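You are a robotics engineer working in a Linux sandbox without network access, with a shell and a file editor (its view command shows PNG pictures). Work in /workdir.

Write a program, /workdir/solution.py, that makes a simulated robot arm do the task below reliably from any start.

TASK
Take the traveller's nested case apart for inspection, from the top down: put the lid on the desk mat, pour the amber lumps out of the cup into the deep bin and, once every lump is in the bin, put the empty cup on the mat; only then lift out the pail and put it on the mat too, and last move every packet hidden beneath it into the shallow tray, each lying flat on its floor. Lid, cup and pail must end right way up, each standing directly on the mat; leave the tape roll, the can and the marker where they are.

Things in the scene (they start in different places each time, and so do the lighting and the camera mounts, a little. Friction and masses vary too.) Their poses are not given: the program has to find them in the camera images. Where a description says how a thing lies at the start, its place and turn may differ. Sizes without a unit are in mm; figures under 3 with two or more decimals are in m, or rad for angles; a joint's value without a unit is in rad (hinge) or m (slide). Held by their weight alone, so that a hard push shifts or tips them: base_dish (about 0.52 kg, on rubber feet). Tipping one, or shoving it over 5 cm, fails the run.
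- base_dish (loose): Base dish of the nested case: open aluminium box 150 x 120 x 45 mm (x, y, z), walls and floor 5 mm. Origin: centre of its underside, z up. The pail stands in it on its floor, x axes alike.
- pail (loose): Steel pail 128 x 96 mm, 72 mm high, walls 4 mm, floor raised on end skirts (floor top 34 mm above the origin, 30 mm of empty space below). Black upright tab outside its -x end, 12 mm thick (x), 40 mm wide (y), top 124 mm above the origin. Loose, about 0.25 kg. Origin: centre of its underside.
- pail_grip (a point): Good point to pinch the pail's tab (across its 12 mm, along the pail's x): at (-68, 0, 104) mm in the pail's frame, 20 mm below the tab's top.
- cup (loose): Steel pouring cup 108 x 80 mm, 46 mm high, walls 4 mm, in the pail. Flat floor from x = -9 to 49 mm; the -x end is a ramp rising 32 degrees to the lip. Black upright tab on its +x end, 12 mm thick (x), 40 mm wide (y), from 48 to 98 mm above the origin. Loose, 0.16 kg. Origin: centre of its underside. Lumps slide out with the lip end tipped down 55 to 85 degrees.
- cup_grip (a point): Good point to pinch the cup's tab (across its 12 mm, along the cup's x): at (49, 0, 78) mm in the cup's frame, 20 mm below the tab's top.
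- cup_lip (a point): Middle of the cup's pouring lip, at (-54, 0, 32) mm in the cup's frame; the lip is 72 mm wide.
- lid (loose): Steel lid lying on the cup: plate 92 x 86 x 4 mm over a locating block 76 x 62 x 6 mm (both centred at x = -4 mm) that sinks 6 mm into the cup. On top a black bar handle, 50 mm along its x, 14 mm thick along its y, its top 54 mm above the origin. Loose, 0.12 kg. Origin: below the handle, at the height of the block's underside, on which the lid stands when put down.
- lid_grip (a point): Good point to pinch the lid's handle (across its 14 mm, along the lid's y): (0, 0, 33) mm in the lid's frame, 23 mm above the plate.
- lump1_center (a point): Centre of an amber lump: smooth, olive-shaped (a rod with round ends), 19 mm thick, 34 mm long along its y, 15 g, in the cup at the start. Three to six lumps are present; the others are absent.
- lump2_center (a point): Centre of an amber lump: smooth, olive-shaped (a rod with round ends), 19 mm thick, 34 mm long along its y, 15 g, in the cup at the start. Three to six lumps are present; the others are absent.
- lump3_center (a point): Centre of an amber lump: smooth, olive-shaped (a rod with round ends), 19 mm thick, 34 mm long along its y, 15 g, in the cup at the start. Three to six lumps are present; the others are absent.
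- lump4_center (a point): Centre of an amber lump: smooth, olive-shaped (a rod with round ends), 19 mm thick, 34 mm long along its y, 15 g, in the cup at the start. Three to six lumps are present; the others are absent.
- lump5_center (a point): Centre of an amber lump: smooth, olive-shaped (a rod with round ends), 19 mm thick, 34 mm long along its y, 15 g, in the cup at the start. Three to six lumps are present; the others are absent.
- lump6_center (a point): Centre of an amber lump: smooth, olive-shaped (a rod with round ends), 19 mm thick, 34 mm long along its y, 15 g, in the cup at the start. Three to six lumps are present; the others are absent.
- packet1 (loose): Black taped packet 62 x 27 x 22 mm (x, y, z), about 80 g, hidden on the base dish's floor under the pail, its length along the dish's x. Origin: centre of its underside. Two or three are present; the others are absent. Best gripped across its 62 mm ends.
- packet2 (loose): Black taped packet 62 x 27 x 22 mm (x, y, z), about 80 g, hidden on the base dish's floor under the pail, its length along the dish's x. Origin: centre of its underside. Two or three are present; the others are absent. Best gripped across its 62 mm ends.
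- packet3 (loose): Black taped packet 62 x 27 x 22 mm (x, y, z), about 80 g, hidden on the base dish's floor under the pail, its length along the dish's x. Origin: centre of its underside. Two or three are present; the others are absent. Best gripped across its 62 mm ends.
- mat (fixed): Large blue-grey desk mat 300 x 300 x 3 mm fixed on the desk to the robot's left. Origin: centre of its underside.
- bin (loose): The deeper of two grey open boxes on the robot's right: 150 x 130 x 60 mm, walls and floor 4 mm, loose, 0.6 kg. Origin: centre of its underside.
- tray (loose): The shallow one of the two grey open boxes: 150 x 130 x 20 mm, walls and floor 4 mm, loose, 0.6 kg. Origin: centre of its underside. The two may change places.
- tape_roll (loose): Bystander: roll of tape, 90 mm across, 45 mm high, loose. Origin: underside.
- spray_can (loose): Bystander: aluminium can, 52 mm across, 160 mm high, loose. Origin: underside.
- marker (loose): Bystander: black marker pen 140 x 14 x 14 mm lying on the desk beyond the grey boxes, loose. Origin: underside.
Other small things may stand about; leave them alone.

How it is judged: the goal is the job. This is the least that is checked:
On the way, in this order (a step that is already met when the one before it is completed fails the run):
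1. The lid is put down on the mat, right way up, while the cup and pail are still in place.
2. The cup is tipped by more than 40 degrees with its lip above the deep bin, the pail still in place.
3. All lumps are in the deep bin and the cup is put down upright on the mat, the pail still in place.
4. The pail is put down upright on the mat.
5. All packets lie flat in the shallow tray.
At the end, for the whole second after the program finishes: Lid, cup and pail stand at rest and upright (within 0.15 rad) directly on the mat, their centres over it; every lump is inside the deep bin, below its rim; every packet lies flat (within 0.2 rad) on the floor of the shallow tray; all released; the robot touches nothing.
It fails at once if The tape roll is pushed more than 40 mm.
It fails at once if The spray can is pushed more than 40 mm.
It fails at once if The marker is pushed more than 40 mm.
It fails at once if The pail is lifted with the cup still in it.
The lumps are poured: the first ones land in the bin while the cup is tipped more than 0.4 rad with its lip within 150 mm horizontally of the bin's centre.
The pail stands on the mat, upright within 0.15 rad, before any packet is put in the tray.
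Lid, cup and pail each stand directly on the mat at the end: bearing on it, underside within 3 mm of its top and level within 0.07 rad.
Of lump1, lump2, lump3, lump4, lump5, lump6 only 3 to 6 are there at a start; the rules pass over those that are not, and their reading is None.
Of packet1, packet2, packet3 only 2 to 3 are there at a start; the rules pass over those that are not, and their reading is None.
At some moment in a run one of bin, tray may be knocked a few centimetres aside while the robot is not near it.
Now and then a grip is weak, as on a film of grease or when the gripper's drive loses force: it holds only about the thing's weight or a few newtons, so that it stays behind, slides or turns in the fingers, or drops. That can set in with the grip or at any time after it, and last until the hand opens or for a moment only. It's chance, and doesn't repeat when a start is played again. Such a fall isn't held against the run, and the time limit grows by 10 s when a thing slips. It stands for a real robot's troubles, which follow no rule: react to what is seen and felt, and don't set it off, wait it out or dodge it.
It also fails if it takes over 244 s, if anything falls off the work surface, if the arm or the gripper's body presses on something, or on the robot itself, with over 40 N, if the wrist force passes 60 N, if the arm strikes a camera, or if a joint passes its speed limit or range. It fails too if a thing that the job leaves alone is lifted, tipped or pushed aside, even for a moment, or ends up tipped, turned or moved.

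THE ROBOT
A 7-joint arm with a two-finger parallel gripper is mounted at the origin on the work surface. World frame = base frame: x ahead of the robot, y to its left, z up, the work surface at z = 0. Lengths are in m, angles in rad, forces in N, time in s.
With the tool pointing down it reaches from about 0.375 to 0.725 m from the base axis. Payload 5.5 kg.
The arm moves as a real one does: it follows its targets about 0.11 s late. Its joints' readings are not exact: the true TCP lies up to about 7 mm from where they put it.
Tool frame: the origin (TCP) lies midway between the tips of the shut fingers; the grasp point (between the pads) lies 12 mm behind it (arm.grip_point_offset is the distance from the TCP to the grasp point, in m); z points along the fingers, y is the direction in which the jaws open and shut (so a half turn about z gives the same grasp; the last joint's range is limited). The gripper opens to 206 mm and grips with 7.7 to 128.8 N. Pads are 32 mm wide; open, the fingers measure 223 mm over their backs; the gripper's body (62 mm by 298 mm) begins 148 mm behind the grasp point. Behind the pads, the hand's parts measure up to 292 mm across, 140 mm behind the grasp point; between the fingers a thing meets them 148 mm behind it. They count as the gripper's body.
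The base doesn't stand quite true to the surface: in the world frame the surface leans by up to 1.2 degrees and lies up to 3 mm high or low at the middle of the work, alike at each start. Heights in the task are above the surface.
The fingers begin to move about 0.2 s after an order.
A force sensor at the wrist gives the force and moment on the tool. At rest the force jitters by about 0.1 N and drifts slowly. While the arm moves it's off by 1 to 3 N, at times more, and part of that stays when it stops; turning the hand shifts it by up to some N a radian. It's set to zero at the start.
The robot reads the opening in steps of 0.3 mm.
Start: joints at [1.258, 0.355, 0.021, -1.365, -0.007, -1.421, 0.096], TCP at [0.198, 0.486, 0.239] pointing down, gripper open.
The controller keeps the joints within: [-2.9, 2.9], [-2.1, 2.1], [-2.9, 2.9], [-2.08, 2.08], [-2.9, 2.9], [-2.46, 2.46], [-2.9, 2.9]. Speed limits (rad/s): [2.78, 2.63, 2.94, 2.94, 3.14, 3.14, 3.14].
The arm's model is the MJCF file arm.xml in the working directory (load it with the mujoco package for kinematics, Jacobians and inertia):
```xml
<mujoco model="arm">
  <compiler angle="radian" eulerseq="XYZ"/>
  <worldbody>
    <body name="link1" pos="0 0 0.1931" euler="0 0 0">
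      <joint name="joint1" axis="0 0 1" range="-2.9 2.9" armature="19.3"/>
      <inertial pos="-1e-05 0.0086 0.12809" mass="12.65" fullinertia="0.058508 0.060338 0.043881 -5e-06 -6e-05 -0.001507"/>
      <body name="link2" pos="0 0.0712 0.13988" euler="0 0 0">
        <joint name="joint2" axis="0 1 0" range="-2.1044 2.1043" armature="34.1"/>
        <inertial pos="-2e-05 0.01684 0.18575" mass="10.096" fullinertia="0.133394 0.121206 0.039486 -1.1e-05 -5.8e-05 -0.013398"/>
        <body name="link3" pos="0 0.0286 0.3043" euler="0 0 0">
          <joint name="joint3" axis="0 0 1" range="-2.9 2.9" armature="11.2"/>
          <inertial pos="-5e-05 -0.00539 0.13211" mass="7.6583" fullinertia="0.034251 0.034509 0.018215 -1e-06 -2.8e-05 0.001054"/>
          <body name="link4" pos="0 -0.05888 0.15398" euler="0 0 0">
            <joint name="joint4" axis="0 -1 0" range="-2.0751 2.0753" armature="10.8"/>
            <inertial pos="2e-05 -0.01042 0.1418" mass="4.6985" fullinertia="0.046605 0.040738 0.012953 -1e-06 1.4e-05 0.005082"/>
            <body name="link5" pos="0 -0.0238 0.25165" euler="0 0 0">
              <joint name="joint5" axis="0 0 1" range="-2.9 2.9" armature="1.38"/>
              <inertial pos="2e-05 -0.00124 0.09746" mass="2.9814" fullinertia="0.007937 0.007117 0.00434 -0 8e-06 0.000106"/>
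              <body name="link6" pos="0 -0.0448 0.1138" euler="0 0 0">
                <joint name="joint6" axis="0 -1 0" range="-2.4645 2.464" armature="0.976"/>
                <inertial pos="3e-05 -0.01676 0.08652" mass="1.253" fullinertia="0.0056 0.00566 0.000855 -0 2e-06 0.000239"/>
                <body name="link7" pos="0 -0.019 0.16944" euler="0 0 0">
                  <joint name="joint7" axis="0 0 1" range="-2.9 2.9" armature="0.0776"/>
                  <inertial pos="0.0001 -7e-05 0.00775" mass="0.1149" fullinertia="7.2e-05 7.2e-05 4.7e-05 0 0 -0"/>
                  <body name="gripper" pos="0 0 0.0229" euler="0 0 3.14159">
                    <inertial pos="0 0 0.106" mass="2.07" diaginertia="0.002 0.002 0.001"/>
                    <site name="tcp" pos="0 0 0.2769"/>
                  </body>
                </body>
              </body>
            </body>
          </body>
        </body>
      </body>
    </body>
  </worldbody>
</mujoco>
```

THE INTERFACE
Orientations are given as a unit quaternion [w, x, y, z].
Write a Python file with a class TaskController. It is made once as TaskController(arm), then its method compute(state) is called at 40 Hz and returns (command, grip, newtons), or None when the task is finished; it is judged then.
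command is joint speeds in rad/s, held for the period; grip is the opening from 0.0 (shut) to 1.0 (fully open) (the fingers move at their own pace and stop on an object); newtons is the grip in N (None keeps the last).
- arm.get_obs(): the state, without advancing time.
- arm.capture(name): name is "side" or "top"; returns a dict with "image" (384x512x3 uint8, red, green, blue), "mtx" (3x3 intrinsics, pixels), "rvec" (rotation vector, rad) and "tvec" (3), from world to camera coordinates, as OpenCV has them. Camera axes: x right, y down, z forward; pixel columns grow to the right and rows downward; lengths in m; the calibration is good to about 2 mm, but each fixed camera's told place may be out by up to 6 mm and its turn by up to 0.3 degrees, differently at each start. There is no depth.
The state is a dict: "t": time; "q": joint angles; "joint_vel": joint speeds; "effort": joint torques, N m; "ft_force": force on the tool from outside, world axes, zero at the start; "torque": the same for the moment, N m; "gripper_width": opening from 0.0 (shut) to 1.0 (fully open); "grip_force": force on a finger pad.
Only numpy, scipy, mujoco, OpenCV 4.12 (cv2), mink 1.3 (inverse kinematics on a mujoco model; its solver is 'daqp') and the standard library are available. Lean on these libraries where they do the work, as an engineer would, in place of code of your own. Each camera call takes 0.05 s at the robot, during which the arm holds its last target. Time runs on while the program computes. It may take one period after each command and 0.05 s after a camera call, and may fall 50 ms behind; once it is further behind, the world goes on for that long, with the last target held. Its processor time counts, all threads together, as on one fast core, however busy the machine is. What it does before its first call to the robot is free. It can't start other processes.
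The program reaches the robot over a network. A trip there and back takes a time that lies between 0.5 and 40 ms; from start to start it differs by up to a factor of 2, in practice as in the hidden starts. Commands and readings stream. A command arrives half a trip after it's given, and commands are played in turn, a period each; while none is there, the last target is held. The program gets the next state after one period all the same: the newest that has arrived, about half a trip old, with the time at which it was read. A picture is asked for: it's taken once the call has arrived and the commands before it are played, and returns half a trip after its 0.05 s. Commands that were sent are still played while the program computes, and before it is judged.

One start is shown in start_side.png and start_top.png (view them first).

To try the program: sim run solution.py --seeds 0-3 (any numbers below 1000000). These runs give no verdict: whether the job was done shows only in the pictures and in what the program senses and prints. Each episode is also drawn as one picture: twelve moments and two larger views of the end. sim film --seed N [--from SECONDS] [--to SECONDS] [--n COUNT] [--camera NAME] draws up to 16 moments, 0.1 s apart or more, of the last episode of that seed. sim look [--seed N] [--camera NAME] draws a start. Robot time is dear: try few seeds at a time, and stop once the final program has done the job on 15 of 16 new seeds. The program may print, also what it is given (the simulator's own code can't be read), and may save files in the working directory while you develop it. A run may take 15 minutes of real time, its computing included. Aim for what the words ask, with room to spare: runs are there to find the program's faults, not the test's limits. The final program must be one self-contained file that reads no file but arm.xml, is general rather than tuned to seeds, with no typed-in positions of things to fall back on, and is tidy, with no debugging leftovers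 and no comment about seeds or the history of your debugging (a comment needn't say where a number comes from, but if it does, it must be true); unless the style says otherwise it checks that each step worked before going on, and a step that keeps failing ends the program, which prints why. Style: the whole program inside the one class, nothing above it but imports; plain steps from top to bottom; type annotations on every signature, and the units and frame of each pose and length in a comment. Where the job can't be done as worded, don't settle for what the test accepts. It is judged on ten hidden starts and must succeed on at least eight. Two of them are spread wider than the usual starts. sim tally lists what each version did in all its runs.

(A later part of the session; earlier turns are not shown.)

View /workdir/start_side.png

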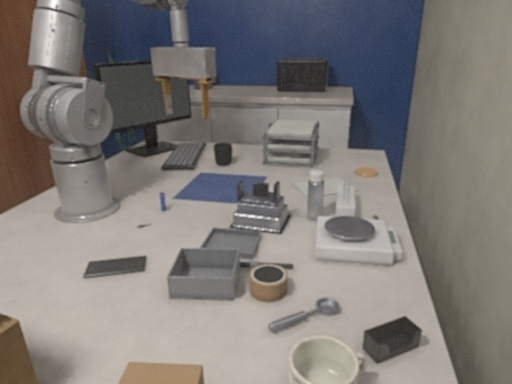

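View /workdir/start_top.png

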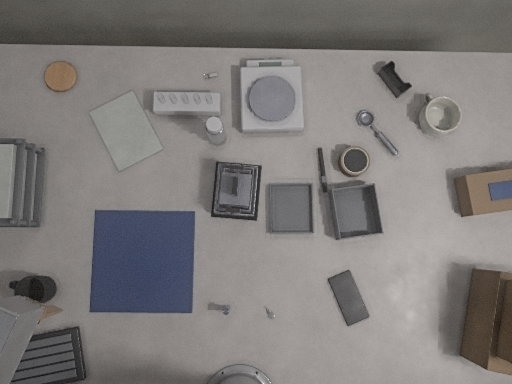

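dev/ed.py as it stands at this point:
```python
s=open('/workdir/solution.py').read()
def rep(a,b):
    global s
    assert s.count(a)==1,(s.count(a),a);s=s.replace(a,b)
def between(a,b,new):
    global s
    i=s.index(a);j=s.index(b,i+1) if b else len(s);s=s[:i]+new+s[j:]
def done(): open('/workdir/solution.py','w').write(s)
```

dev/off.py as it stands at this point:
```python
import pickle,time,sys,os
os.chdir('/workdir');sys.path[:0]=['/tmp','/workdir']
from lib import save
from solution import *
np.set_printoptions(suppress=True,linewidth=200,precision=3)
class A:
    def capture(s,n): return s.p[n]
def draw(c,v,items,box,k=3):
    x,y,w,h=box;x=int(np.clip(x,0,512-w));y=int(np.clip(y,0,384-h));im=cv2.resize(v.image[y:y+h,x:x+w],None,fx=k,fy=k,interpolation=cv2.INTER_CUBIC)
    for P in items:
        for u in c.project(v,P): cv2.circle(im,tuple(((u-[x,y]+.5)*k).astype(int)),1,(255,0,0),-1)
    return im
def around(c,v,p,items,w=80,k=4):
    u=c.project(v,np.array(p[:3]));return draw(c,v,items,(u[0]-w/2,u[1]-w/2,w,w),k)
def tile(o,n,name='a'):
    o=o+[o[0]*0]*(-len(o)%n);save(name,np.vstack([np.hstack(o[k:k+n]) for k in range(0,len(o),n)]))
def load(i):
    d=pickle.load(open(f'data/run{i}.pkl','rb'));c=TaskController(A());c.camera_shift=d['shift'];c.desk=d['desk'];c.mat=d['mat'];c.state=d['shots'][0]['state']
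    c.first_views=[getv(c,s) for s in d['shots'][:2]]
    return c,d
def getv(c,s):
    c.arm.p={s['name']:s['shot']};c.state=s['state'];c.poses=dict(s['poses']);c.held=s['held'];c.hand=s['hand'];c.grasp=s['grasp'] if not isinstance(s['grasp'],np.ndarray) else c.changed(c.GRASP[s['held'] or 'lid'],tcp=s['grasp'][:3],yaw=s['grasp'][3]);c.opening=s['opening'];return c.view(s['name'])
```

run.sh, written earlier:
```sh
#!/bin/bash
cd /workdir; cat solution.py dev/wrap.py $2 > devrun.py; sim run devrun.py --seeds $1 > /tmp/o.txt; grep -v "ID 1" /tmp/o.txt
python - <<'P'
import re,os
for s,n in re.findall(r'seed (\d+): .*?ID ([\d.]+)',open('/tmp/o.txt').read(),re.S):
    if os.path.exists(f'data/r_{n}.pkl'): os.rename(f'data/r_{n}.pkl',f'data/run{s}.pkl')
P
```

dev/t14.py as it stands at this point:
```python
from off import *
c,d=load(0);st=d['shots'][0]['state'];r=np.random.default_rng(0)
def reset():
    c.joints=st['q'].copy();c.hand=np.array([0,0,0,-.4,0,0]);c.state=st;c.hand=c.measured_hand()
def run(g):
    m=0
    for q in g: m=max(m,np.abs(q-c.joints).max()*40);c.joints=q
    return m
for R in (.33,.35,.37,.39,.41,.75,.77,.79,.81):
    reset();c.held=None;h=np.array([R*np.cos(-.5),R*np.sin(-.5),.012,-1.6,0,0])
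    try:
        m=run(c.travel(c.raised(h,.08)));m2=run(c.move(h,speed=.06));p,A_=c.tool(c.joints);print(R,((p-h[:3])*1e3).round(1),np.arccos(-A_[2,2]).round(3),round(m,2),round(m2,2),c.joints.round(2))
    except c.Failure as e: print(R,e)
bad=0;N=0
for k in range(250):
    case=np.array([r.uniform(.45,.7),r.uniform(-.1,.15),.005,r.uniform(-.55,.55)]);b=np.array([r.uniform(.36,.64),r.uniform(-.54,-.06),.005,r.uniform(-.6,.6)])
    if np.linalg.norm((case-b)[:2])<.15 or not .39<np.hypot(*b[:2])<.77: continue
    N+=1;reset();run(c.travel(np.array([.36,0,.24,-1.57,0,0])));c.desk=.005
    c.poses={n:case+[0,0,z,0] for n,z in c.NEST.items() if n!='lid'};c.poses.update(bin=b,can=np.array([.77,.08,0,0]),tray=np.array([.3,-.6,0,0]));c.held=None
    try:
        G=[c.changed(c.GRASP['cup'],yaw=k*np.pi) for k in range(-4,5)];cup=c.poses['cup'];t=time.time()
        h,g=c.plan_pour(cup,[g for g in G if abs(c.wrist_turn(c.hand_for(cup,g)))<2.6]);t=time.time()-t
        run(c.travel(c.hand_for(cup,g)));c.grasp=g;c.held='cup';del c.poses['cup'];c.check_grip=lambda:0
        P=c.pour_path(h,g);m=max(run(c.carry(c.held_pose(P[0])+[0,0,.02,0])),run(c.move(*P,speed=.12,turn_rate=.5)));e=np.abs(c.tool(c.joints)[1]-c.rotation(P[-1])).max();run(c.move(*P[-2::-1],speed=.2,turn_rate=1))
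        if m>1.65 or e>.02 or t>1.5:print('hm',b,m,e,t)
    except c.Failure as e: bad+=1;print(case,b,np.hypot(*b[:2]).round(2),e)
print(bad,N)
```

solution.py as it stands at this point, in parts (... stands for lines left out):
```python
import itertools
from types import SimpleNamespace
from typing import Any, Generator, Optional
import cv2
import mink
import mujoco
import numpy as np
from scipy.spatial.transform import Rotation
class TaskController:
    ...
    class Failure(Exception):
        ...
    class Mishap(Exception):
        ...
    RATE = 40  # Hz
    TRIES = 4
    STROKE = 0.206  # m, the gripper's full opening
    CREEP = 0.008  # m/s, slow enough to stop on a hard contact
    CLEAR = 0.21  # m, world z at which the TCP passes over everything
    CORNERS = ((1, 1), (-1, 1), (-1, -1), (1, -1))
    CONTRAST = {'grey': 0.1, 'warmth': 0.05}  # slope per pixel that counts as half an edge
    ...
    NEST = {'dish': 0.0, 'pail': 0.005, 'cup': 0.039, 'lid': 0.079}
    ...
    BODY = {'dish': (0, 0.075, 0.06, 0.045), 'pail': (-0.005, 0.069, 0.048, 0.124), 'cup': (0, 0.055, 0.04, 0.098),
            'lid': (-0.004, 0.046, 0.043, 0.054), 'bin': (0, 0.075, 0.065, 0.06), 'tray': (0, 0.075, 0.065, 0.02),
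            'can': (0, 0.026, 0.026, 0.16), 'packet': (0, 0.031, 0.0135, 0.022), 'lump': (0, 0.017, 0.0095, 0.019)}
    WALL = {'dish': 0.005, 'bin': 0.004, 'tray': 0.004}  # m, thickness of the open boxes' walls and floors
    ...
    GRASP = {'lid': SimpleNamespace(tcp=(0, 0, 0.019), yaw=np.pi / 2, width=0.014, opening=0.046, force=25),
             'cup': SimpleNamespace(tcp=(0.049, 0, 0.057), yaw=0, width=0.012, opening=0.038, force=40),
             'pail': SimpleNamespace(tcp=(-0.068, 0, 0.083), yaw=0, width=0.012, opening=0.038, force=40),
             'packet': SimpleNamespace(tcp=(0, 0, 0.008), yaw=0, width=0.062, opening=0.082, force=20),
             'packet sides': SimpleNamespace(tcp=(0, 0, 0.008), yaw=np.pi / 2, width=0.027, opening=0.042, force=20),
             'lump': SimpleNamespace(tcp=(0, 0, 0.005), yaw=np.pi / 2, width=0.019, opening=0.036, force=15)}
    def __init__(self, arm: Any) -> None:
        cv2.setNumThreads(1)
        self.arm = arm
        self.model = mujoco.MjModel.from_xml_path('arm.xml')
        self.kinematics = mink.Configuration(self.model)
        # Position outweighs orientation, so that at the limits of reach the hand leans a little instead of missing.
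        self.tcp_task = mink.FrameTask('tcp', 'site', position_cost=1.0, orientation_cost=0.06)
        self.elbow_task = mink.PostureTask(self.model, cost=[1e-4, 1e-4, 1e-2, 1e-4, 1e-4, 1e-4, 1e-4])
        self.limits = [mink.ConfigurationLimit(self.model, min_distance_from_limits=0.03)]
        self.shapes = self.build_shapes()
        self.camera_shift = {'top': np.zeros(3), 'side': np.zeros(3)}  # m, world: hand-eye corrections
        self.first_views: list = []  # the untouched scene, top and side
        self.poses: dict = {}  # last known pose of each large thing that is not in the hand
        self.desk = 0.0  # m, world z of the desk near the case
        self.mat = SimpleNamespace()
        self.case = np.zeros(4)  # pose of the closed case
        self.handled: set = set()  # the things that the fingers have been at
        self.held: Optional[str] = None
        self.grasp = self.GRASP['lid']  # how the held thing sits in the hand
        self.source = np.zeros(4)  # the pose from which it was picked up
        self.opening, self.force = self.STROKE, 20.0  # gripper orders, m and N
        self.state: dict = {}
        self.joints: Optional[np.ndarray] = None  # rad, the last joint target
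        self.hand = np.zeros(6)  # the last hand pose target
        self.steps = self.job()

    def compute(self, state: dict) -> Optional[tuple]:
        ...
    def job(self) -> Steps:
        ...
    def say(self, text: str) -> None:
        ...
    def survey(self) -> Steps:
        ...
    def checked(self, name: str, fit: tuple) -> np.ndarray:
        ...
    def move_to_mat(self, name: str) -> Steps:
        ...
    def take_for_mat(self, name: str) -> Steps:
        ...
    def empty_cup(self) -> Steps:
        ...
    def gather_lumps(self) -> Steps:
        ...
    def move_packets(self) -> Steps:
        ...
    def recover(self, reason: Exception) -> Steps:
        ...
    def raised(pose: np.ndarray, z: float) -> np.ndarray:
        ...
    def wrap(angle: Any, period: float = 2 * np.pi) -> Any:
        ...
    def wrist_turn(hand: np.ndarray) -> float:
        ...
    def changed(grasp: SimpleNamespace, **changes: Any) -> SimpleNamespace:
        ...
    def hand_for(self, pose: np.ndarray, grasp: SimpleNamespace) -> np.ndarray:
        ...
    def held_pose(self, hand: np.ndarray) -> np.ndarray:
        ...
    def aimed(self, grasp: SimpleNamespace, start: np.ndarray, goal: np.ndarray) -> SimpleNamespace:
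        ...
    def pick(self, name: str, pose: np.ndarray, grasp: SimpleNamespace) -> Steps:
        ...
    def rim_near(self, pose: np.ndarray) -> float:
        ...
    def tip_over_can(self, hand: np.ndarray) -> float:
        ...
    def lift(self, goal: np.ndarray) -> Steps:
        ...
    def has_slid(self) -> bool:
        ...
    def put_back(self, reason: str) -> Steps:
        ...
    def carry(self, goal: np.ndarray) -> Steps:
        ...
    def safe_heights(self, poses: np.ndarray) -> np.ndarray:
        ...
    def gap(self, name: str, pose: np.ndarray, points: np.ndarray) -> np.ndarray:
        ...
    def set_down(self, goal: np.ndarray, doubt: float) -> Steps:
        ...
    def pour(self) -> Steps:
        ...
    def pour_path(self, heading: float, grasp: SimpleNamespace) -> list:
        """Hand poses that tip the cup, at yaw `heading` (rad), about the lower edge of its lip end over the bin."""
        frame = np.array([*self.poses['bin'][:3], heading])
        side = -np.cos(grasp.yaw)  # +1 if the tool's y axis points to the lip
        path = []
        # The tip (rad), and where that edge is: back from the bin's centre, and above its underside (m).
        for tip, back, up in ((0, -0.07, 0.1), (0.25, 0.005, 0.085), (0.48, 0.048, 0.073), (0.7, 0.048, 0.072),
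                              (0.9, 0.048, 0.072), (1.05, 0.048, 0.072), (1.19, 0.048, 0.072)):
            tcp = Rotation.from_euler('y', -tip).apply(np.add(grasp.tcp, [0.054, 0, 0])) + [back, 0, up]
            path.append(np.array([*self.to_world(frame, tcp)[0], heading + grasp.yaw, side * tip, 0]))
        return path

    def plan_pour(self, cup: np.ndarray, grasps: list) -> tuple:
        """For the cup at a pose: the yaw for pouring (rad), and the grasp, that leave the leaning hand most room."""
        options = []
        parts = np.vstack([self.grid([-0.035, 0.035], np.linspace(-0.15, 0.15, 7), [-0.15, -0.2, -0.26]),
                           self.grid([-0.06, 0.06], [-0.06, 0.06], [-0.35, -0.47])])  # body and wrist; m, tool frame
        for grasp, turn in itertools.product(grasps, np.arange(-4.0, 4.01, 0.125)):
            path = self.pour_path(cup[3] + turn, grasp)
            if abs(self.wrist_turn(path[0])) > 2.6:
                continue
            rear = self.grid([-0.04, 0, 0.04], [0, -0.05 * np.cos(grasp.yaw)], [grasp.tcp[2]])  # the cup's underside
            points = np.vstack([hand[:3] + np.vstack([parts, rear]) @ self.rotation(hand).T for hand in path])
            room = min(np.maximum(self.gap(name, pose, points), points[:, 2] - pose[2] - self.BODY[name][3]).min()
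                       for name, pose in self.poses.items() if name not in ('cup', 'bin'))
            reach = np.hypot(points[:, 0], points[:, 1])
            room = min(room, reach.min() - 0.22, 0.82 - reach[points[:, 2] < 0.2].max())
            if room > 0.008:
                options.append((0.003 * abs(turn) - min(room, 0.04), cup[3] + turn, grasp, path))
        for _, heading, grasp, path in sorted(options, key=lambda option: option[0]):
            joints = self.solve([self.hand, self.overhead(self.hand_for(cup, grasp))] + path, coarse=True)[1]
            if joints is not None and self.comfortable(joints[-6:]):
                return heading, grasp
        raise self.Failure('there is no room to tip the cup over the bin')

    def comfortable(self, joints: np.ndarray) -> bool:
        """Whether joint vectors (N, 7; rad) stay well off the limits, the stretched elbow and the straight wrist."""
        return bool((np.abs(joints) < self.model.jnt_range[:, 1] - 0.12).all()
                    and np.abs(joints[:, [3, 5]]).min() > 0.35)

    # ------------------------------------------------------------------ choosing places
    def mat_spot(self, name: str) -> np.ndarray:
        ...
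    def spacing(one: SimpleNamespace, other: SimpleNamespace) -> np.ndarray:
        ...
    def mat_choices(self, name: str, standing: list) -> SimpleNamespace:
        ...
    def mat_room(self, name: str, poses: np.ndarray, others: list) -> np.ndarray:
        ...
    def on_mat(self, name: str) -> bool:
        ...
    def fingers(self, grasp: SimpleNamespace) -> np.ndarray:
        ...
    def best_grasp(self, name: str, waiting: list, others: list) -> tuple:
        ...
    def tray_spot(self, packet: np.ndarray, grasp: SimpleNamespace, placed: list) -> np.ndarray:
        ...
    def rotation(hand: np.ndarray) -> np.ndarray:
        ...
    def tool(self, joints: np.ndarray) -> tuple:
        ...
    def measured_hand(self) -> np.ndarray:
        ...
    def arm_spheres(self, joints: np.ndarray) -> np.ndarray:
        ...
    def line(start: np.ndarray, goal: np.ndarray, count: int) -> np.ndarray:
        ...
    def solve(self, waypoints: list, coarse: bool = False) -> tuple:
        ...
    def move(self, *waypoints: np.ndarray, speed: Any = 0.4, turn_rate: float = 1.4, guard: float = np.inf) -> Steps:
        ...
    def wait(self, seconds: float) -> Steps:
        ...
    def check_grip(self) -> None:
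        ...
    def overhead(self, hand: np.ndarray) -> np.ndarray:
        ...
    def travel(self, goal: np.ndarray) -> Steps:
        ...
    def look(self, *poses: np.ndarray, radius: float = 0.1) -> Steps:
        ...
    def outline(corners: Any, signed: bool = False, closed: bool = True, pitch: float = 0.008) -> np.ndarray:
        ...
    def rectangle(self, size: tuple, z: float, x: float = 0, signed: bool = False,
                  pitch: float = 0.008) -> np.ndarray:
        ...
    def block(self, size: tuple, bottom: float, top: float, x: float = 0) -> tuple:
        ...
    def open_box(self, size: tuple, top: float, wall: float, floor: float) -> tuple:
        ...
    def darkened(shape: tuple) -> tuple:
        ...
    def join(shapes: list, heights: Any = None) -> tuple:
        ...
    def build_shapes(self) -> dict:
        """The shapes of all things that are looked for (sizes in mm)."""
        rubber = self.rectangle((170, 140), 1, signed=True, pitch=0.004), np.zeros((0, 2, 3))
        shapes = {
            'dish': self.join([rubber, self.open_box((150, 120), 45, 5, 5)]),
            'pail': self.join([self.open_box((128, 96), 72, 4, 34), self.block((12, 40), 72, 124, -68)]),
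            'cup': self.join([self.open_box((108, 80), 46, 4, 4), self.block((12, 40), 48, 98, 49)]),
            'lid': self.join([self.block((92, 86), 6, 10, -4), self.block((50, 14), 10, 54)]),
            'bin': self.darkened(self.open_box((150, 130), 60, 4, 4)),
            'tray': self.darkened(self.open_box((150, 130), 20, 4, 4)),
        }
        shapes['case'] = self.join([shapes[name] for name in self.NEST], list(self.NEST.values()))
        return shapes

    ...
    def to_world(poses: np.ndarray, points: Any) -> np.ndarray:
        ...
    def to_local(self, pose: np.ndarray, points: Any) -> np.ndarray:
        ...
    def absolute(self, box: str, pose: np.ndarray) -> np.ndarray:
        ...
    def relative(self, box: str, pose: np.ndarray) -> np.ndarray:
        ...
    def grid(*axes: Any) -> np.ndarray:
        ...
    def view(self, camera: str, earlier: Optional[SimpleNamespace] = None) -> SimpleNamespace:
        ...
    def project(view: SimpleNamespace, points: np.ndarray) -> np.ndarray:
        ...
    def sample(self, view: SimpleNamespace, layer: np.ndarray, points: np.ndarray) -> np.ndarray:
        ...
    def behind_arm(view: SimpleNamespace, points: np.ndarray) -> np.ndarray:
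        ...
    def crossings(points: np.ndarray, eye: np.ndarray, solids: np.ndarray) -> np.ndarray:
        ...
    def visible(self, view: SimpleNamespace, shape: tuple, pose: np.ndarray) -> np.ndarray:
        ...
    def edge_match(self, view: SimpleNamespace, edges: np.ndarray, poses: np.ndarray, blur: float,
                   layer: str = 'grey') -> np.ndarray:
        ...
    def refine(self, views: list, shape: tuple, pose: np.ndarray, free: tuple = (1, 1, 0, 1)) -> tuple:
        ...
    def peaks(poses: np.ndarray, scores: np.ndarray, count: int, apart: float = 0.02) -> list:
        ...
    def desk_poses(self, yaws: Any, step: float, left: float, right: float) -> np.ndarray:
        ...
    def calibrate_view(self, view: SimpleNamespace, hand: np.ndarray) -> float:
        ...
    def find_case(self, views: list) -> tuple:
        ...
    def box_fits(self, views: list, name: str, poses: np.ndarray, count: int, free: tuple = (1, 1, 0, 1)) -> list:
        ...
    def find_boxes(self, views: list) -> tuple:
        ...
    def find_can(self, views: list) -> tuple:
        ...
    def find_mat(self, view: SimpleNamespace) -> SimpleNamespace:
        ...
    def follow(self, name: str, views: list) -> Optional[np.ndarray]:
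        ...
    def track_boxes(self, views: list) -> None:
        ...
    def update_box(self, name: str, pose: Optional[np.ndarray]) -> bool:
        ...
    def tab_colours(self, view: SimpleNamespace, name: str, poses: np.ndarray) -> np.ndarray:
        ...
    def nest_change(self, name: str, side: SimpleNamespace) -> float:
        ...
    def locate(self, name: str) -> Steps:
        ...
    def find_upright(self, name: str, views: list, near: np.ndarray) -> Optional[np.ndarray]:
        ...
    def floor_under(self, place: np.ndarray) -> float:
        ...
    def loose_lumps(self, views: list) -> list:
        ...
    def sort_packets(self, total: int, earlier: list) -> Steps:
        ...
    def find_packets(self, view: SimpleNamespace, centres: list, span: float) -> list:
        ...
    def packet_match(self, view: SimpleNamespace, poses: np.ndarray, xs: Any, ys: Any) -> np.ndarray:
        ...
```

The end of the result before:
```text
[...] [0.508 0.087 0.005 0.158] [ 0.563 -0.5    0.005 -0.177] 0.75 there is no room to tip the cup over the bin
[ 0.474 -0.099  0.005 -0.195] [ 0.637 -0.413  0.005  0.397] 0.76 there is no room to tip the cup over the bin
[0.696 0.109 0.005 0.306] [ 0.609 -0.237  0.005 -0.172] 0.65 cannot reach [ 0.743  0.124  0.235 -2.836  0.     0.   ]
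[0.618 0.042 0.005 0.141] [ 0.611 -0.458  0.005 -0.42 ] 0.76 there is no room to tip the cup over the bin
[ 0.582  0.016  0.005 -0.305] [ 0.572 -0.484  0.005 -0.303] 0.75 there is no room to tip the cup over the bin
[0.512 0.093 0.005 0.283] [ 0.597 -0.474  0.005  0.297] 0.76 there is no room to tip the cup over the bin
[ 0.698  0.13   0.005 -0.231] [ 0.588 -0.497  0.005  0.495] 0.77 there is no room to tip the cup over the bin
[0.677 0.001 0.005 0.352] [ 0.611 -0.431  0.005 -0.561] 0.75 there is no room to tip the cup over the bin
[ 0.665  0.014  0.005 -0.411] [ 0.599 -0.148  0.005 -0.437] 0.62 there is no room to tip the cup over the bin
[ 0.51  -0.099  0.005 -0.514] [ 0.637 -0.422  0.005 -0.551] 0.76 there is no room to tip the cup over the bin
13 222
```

```bash
cd /workdir/dev; python - <<'E'
from ed import *
between("            rear = self.grid(","            if room > 0.008:","""            base = self.grid([-0.04, 0, 0.04], np.cos(grasp.yaw) * np.linspace(-0.103, 0.006, 4), [grasp.tcp[2]])
            points = np.vstack([hand[:3] + np.vstack([parts, base]) @ self.rotation(hand).T for hand in path])
            reach = np.hypot(points[:, 0], points[:, 1])
            room = min(reach.min() - 0.22, 0.92 - reach[points[:, 2] < 0.2].max(),
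                       *(self.clearance(name, points) for name in self.poses if name not in ('cup', 'bin')))
""")
rep("""    def comfortable(""",'''    def clearance(self, name: str, points: np.ndarray) -> float:
        """The least distance (m, along an axis of the thing) from world points (N, 3) to a thing's solids."""
        local, solids = self.to_local(self.poses[name], points)[:, None], self.shapes[name][1]
        return np.maximum(solids[:, 0] - local, local - solids[:, 1]).max(2).min()

    def comfortable(''')
rep("            'bin': self.darkened","            'can': self.block((52, 52), 0, 160),\n            'bin': self.darkened")
rep("self.comfortable(joints[-6:])","self.comfortable(joints[-4:])")
rep("((0, -0.07, 0.1), (0.25, 0.005, 0.085)","((0, -0.1, 0.1), (0.25, -0.005, 0.085)")
rep("min_distance_from_limits=0.03","min_distance_from_limits=0.045")
rep("# body and wrist; m, tool frame","# body and wrist (m, tool frame)")
done()
E
sed -i 's/can=np.array(\[.77,.08,0,0\])/can=np.array([max(.76,case[0]+.115),.08,0,0])/;s/range(250)/range(400)/' t14.py; OMP_NUM_THREADS=1 python t14.py; python - <<'E'
from off import *
print([(i,np.abs([l['q'] for l in load(i)[1]['log']]).max(0)[[3,6]].round(3).tolist()) for i in (2,3,4,5,100,101,102,104,106,107,108)])
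E
```

```text
0.33 [ 0.1 -0.   0. ] 0.012 1.27 0.36 [ 0.18  0.57 -0.74 -2.03  0.56 -0.76 -0.88]
0.35 [ 0.1 -0.   0. ] 0.01 1.22 0.29 [ 0.06  0.5  -0.56 -2.03  0.4  -0.73 -0.72]
0.37 [ 0.1 -0.   0. ] 0.008 1.18 0.28 [-0.07  0.45 -0.39 -2.03  0.26 -0.72 -0.6 ]
0.39 [ 0. -0.  0.] 0.007 1.13 0.22 [-0.21  0.42 -0.22 -2.03  0.14 -0.71 -0.49]
0.41 [ 0. -0.  0.] 0.004 1.09 0.17 [-0.34  0.4  -0.06 -2.03  0.04 -0.72 -0.39]
0.75 [ 0. -0.  0.] 0.0 1.6 0.14 [-0.44  1.03  0.   -0.78 -0.   -1.33 -0.41]
0.77 [ 0. -0.  0.] 0.0 1.6 0.15 [-0.44  1.1   0.   -0.64 -0.   -1.41 -0.41]
0.79 [ 0. -0.  0.] 0.0 1.6 0.25 [-0.44  1.18  0.   -0.46 -0.   -1.5  -0.41]
0.81 cannot reach [ 0.711 -0.388  0.08  -1.6    0.     0.   ]
0 346
[(2, [2.045, 2.542]), (3, [2.044, 2.382]), (4, [2.011, 2.501]), (5, [2.027, 2.568]), (100, [2.007, 2.429]), (101, [2.013, 1.915]), (102, [2.009, 2.498]), (104, [2.015, 2.378]), (106, [2.044, 2.682]), (107, [2.009, 2.567]), (108, [2.017, 2.242])]
```

```bash
cd /workdir/dev; python - <<'E'
from off import *
o=[]
for i in (0,2,104):
    c,d=load(i)
    for v in c.first_views:
        G=[c.grid(np.arange(0,.7,.02),[y],[0]) for y in(-.6,-.7)]+[c.grid([x],np.arange(-.9,-.4,.02),[0]) for x in(.2,.4)]+[c.grid([.3],[-.7],np.arange(0,.21,.05))]
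        o.append(draw(c,v,G,(0,0,512,384),1.25))
tile(o[::2]+o[1::2],3)
E
```

View /tmp/a.png

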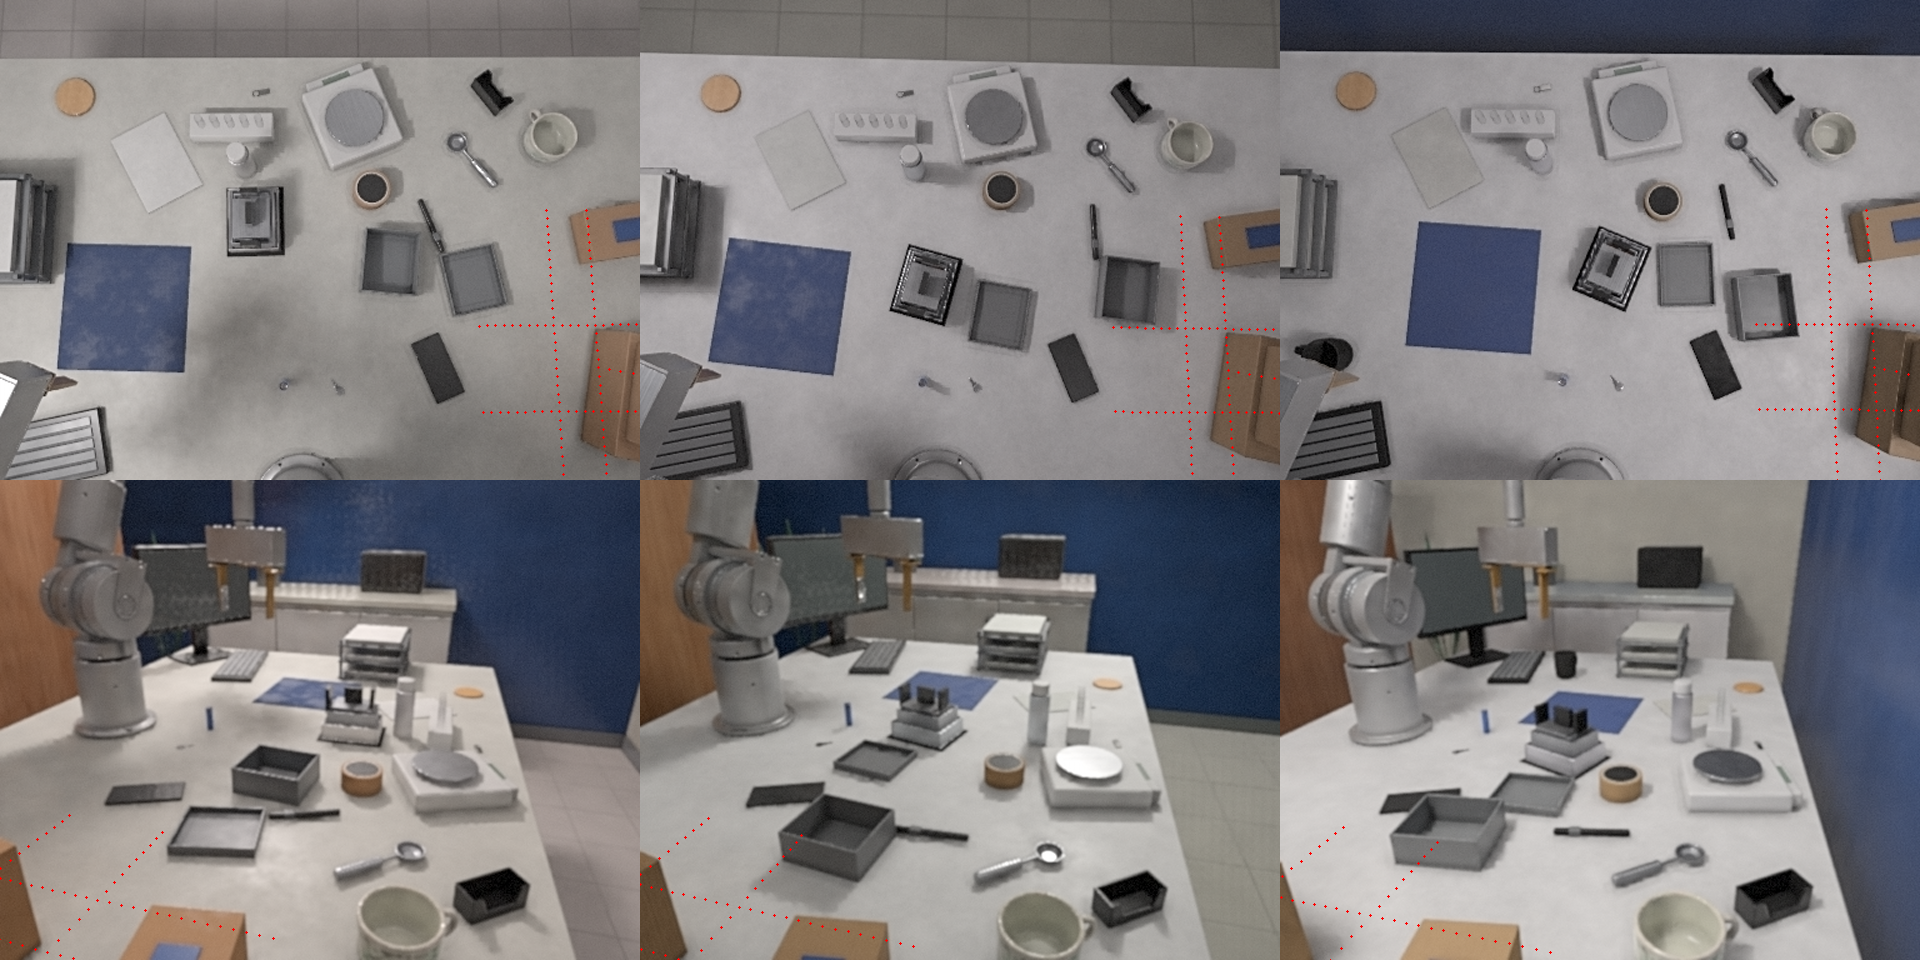

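```bash
cd /workdir && wc solution.py && sed -n 1,330p solution.py
```

```bash
cd /workdir && sed -n 331,640p solution.py
```

```bash
cd /workdir && sed -n '641,$p' solution.py; cat dev/ed.py dev/run.sh run.sh 2>/dev/null; sim tally
```

```text
 1101  7893 67802 solution.py
import itertools
from types import SimpleNamespace
from typing import Any, Generator, Optional

import cv2
import mink
import mujoco
import numpy as np
from scipy.spatial.transform import Rotation


class TaskController:
    """Takes the nested case apart: lid, cup (poured out), pail, packets.

    Lengths are in m, angles in rad, forces in N and places in the world frame, unless a comment says otherwise.
    A thing's pose is [x, y, z, yaw] of its origin. A hand pose is [x, y, z, yaw, tip, lean]: the TCP, the
    heading of the jaw axis, and turns about the tool's x and y axes away from pointing straight down.
    Steps that move the arm are generators, which yield one joint target per control period.
    """

    Steps = Generator[np.ndarray, None, Any]

    class Failure(Exception):
        """The job cannot go on."""

    class Mishap(Exception):
        """One try went wrong; the step looks again and retries."""

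    RATE = 40  # Hz
    TRIES = 4
    STROKE = 0.206  # m, the gripper's full opening
    CREEP = 0.008  # m/s, slow enough to stop on a hard contact
    CLEAR = 0.21  # m, world z at which the TCP passes over everything
    CORNERS = ((1, 1), (-1, 1), (-1, -1), (1, -1))
    CONTRAST = {'grey': 0.1, 'warmth': 0.05}  # slope per pixel that counts as half an edge
    # Height of each part's origin in the closed case (m, dish frame).
    NEST = {'dish': 0.0, 'pail': 0.005, 'cup': 0.039, 'lid': 0.079}
    # Bounding boxes: centre x, half length, half width, height (m, thing's frame).
    BODY = {'dish': (0, 0.075, 0.06, 0.045), 'pail': (-0.005, 0.069, 0.048, 0.124), 'cup': (0, 0.055, 0.04, 0.098),
            'lid': (-0.004, 0.046, 0.043, 0.054), 'bin': (0, 0.075, 0.065, 0.06), 'tray': (0, 0.075, 0.065, 0.02),
            'can': (0, 0.026, 0.026, 0.16), 'packet': (0, 0.031, 0.0135, 0.022), 'lump': (0, 0.017, 0.0095, 0.019)}
    WALL = {'dish': 0.005, 'bin': 0.004, 'tray': 0.004}  # m, thickness of the open boxes' walls and floors
    # TCP (m) and jaw heading (rad) in the thing's frame; gripped width and opening (m); force (N).
    GRASP = {'lid': SimpleNamespace(tcp=(0, 0, 0.019), yaw=np.pi / 2, width=0.014, opening=0.046, force=25),
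             'cup': SimpleNamespace(tcp=(0.049, 0, 0.057), yaw=0, width=0.012, opening=0.038, force=40),
             'pail': SimpleNamespace(tcp=(-0.068, 0, 0.083), yaw=0, width=0.012, opening=0.038, force=40),
             'packet': SimpleNamespace(tcp=(0, 0, 0.008), yaw=0, width=0.062, opening=0.082, force=20),
             'packet sides': SimpleNamespace(tcp=(0, 0, 0.008), yaw=np.pi / 2, width=0.027, opening=0.042, force=20),
             'lump': SimpleNamespace(tcp=(0, 0, 0.005), yaw=np.pi / 2, width=0.019, opening=0.036, force=15)}

    def __init__(self, arm: Any) -> None:
        cv2.setNumThreads(1)
        self.arm = arm
        self.model = mujoco.MjModel.from_xml_path('arm.xml')
        self.kinematics = mink.Configuration(self.model)
        # Position outweighs orientation, so that at the limits of reach the hand leans a little instead of missing.
        self.tcp_task = mink.FrameTask('tcp', 'site', position_cost=1.0, orientation_cost=0.06)
        self.elbow_task = mink.PostureTask(self.model, cost=[1e-4, 1e-4, 1e-2, 1e-4, 1e-4, 1e-4, 1e-4])
        self.limits = [mink.ConfigurationLimit(self.model, min_distance_from_limits=0.045)]
        self.shapes = self.build_shapes()
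        self.camera_shift = {'top': np.zeros(3), 'side': np.zeros(3)}  # m, world: hand-eye corrections
        self.first_views: list = []  # the untouched scene, top and side
        self.poses: dict = {}  # last known pose of each large thing that is not in the hand
        self.desk = 0.0  # m, world z of the desk near the case
        self.mat = SimpleNamespace()
        self.case = np.zeros(4)  # pose of the closed case
        self.handled: set = set()  # the things that the fingers have been at
        self.held: Optional[str] = None
        self.grasp = self.GRASP['lid']  # how the held thing sits in the hand
        self.source = np.zeros(4)  # the pose from which it was picked up
        self.opening, self.force = self.STROKE, 20.0  # gripper orders, m and N
        self.state: dict = {}
        self.joints: Optional[np.ndarray] = None  # rad, the last joint target
        self.hand = np.zeros(6)  # the last hand pose target
        self.steps = self.job()

    def compute(self, state: dict) -> Optional[tuple]:
        """Advance the job by one control period."""
        self.state = state
        if self.joints is None:
            self.joints = np.array(state['q'])
            self.hand = self.measured_hand()
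        try:
            target = next(self.steps)
        except StopIteration:
            return None
        except (self.Failure, self.Mishap) as reason:
            print(f'Stopped at {state["t"]:.1f} s: {reason}')
            return None
        speeds, self.joints = (target - self.joints) * self.RATE, target
        return speeds, self.opening / self.STROKE, self.force

    # ------------------------------------------------------------------ the job

    def job(self) -> Steps:
        """The whole task, from the top down."""
        yield from self.survey()
        yield from self.move_to_mat('lid')
        yield from self.empty_cup()
        yield from self.move_to_mat('pail')
        yield from self.move_packets()
        self.say('done')

    def say(self, text: str) -> None:
        """Print a line of progress."""
        print(f'{self.state["t"]:6.1f} s  {text}')

    def survey(self) -> Steps:
        """Align both cameras with the arm by showing them the fingers, then find everything."""
        views = [self.view('top'), self.view('side')]
        self.opening = 0.0
        yield from self.move(np.array([0.63, views[0].eye[1], self.CLEAR, -np.pi / 2, 0, 0.6]))
        yield from self.wait(0.4)
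        for view in views:
            if self.calibrate_view(self.view(view.name), self.measured_hand()) < 0.15:
                raise self.Failure(f'the {view.name} camera does not see the fingers')
        views = [self.view(view.name, view) for view in views]
        self.first_views = views
        case = self.checked('case', self.find_case(views))
        self.case, self.desk = case, case[2]
        self.poses.update({name: case + [0, 0, z, 0] for name, z in self.NEST.items()})
        for name, fit in zip(('bin', 'tray'), self.find_boxes(views)):
            self.poses[name] = self.checked(name, fit)
        self.poses['can'] = self.checked('can', self.find_can(views))
        self.mat = self.find_mat(views[0])

    def checked(self, name: str, fit: tuple) -> np.ndarray:
        """The pose of a fit, if its score shows that the thing was really seen."""
        if fit[1] < 0.22:
            raise self.Failure(f'cannot find the {name}')
        return fit[0]

    def move_to_mat(self, name: str) -> Steps:
        """Put the lid or the pail on the mat, and see that it stands there."""
        for _ in range(self.TRIES):
            try:
                spot = yield from self.take_for_mat(name)
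                yield from self.carry(spot)
                yield from self.set_down(spot, 0.011)
            except self.Mishap as reason:
                yield from self.recover(reason)
            yield from self.locate(name)
            if self.on_mat(name):
                self.say(f'the {name} stands on the mat')
                return
        raise self.Failure(f'the {name} is not on the mat after {self.TRIES} tries')

    def take_for_mat(self, name: str) -> Steps:
        """Choose a pose on the mat for the lid, cup or pail, and pick the thing up; returns that pose."""
        spot = self.mat_spot(name)
        yield from self.pick(name, self.poses[name], self.aimed(self.GRASP[name], self.poses[name], spot))
        yield from self.lift(spot)
        return spot

    def empty_cup(self) -> Steps:
        """Pour the lumps into the bin and, once all are seen to be there, put the cup on the mat."""
        full = True
        for _ in range(self.TRIES):
            try:
                if full:
                    yield from self.pour()
                    spot = self.mat_spot('cup')
                else:
                    spot = yield from self.take_for_mat('cup')
                yield from self.carry(spot)
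                if self.loose_lumps([self.view('top'), self.view('side')]):
                    yield from self.put_back('not every lump is in the bin')
                yield from self.set_down(spot, 0.011)
            except self.Mishap as reason:
                yield from self.recover(reason)
            yield from self.locate('cup')
            full = yield from self.gather_lumps()
            if not full and self.on_mat('cup'):
                self.say('the lumps are in the bin and the cup stands on the mat')
                return
        raise self.Failure(f'the cup is not empty and on the mat after {self.TRIES} tries')

    def gather_lumps(self) -> Steps:
        """Put any spilled lumps into the bin by hand; returns whether there are still lumps in the cup."""
        for _ in range(6 + self.TRIES):
            lumps = self.loose_lumps((yield from self.look(self.poses['bin'], self.poses['cup'], radius=0.15)))
            spilled = [lump for lump in lumps if self.gap('cup', self.poses['cup'], lump[None, :3])[0] > 0.006]
            if not spilled:
                return bool(lumps)
            self.say(f'{len(spilled)} spilled')
            try:
                lump, grasp = self.best_grasp('lump', spilled, [])
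                spot = np.array([*self.to_world(self.poses['bin'], [0, 0, 0.026])[0], lump[3]])
                yield from self.pick('lump', lump, self.aimed(grasp, lump, spot))
                yield from self.lift(spot)
                yield from self.carry(spot)
                yield from self.set_down(spot, 0.002)
            except self.Mishap as reason:
                yield from self.recover(reason)
        raise self.Failure('cannot get the spilled lumps into the bin')

    def move_packets(self) -> Steps:
        """Move the packets, one at a time, until all that were ever seen lie in the tray."""
        total, placed = 2, []  # there are at least two; those placed are kept as poses in the tray's frame
        for _ in range(4 + self.TRIES):
            waiting, placed = yield from self.sort_packets(total, placed)
            total = max(total, len(waiting) + len(placed))
            self.say(f'{len(placed)} of {total} packets lie in the tray')
            if len(placed) == total:
                return
            if not waiting:
                raise self.Failure('a packet is nowhere to be seen')
            try:
                packet, grasp = self.best_grasp('packet', waiting, [self.absolute('tray', p) for p in placed])
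                spot = self.tray_spot(packet, grasp, placed)
                yield from self.pick('packet', packet, self.aimed(grasp, packet, spot))
                yield from self.lift(spot)
                yield from self.carry(spot)
                seen = self.follow('tray', [self.view('top'), self.view('side')])
                if seen is not None and np.linalg.norm((seen - self.poses['tray'])[:2]) > 0.015:
                    self.track_boxes((yield from self.look(self.poses['tray'])))
                    spot = self.tray_spot(packet, grasp, placed)
                    yield from self.carry(spot)
                yield from self.set_down(spot, 0.007)
            except self.Mishap as reason:
                yield from self.recover(reason)
        raise self.Failure('the packets are not all in the tray')

    def recover(self, reason: Exception) -> Steps:
        """After a mishap: note where the thing was last felt, let go and rise clear."""
        self.say(f'{reason}; looking again')
        if self.held in self.NEST:
            self.poses[self.held] = self.held_pose(self.measured_hand())
        self.opening, self.held = self.grasp.opening, None
        yield from self.wait(0.6)
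        yield from self.move(self.overhead(self.hand), speed=0.12)

    # ------------------------------------------------------------------ handling

    @staticmethod
    def raised(pose: np.ndarray, z: float) -> np.ndarray:
        """The same pose at world height z (m)."""
        return np.array([*pose[:2], z, *pose[3:]])

    @staticmethod
    def wrap(angle: Any, period: float = 2 * np.pi) -> Any:
        """The equivalent angle (rad) nearest to zero."""
        return (angle + period / 2) % period - period / 2

    @staticmethod
    def wrist_turn(hand: np.ndarray) -> float:
        """Roughly the last joint's angle (rad) for a hand pose that points down."""
        return np.arctan2(hand[1], hand[0]) - hand[3] - np.pi / 2

    @staticmethod
    def changed(grasp: SimpleNamespace, **changes: Any) -> SimpleNamespace:
        """A copy of a grasp with some of its values replaced."""
        return SimpleNamespace(**{**vars(grasp), **changes})

    def hand_for(self, pose: np.ndarray, grasp: SimpleNamespace) -> np.ndarray:
        """The hand pose of a grasp on a thing at a pose."""
        return np.array([*self.to_world(pose, grasp.tcp)[0], pose[3] + grasp.yaw, 0, 0])

    def held_pose(self, hand: np.ndarray) -> np.ndarray:
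        """The pose of the held thing for a hand pose."""
        frame = hand[:4] - [0, 0, 0, self.grasp.yaw]
        return np.array([*self.to_world(frame, np.negative(self.grasp.tcp))[0], frame[3]])

    def aimed(self, grasp: SimpleNamespace, start: np.ndarray, goal: np.ndarray) -> SimpleNamespace:
        """The grasp, turned by half turns so that the last joint is within its range at both poses."""
        options = [self.changed(grasp, yaw=grasp.yaw + k * np.pi) for k in range(-4, 5)]
        costs = [10 * max(2.4, *(abs(self.wrist_turn(self.hand_for(pose, option))) for pose in (start, goal)))
                 + abs(start[3] + option.yaw - self.hand[3]) for option in options]
        return options[np.argmin(costs)]

    def pick(self, name: str, pose: np.ndarray, grasp: SimpleNamespace) -> Steps:
        """Come down on a thing and grip it; slowly wherever the fingers could land on something."""
        self.grasp, self.source, self.opening = grasp, pose, grasp.opening
        hand = self.hand_for(pose, grasp)
        hand[4] = self.tip_over_can(hand)
        top = pose[2] + self.BODY[name][3]
        untouched = name in self.NEST and name not in self.handled
        slow_from = hand[2] + 0.004 if untouched else max(top, self.rim_near(pose)) + 0.008
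        self.handled.add(name)
        yield from self.travel(self.raised(hand, max(top, slow_from) + 0.025))
        met = yield from self.move(self.raised(hand, slow_from), hand, speed=(0.05, self.CREEP), guard=5)
        if met and self.hand[2] > hand[2] + 0.007:
            raise self.Mishap(f'the fingers met something on the way to the {name}')
        self.opening, self.force = 0.0, grasp.force
        yield from self.wait(0.7)
        if abs(self.state['gripper_width'] * self.STROKE - grasp.width) > 0.006:
            raise self.Mishap(f'the fingers missed the {name}')
        self.held = name
        self.poses.pop(name, None)

    def rim_near(self, pose: np.ndarray) -> float:
        """World z (m) of the highest box rim that the fingers might meet around a pose."""
        return max((self.poses[name][2] + self.BODY[name][3] for name in self.WALL
                    if self.gap(name, self.poses[name], pose[None, :3])[0] < 0.06), default=self.desk)

    def tip_over_can(self, hand: np.ndarray) -> float:
        """The tip (rad) that lifts the end of the gripper's body over the can during a low grasp."""
        can = self.to_local(hand[:4], self.poses['can'][:3] + [0, 0, self.BODY['can'][3]])[0]
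        if abs(can[0]) > 0.19 or abs(can[1]) > 0.08 or can[2] < 0.13:
            return 0.0
        return -0.08 * np.sign(can[0])

    def lift(self, goal: np.ndarray) -> Steps:
        """Lift the gripped thing high enough for the way to a goal pose; put it back if the grip proves poor."""
        start = self.held_pose(self.hand)
        rise = max(self.safe_heights(self.line(start, goal, 25)).max() - start[2], 0.01)
        yield from self.move(self.raised(self.hand, self.hand[2] + rise), speed=0.08)
        if self.has_slid() or self.state['grip_force'] < 0.5 * self.force:
            yield from self.put_back(f'the grip on the {self.held} is poor')

    def has_slid(self) -> bool:
        """See from the side whether the lid, cup or pail hangs lower than it was gripped; allow for it if so."""
        if self.held not in self.NEST:
            return False
        view, pose = self.view('side'), self.held_pose(self.measured_hand())
        shifts = self.grid([-0.002, 0, 0.002], [0], np.arange(-0.036, 0.006, 0.001), [0])
        edges = self.visible(view, self.shapes[self.held], pose)
        scores = self.edge_match(view, edges, pose + shifts, 0.7) / max(len(edges), 60)
        if scores.max() < max(scores[shifts[:, 2] > -0.007].max() + 0.05, 0.22):
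            return False
        self.grasp = self.changed(self.grasp, tcp=self.grasp.tcp - shifts[scores.argmax(), :3] * [0, 0, 1])
        self.say(f'the {self.held} has slid {-1000 * shifts[scores.argmax(), 2]:.0f} mm in the fingers')
        return True

    def put_back(self, reason: str) -> Steps:
        """Return the held thing to where it was picked up, and give up this try."""
        if np.linalg.norm((self.held_pose(self.hand) - self.source)[:2]) > 0.01:
            yield from self.carry(self.source)
        yield from self.set_down(self.source, 0.004)
        raise self.Mishap(reason)
```

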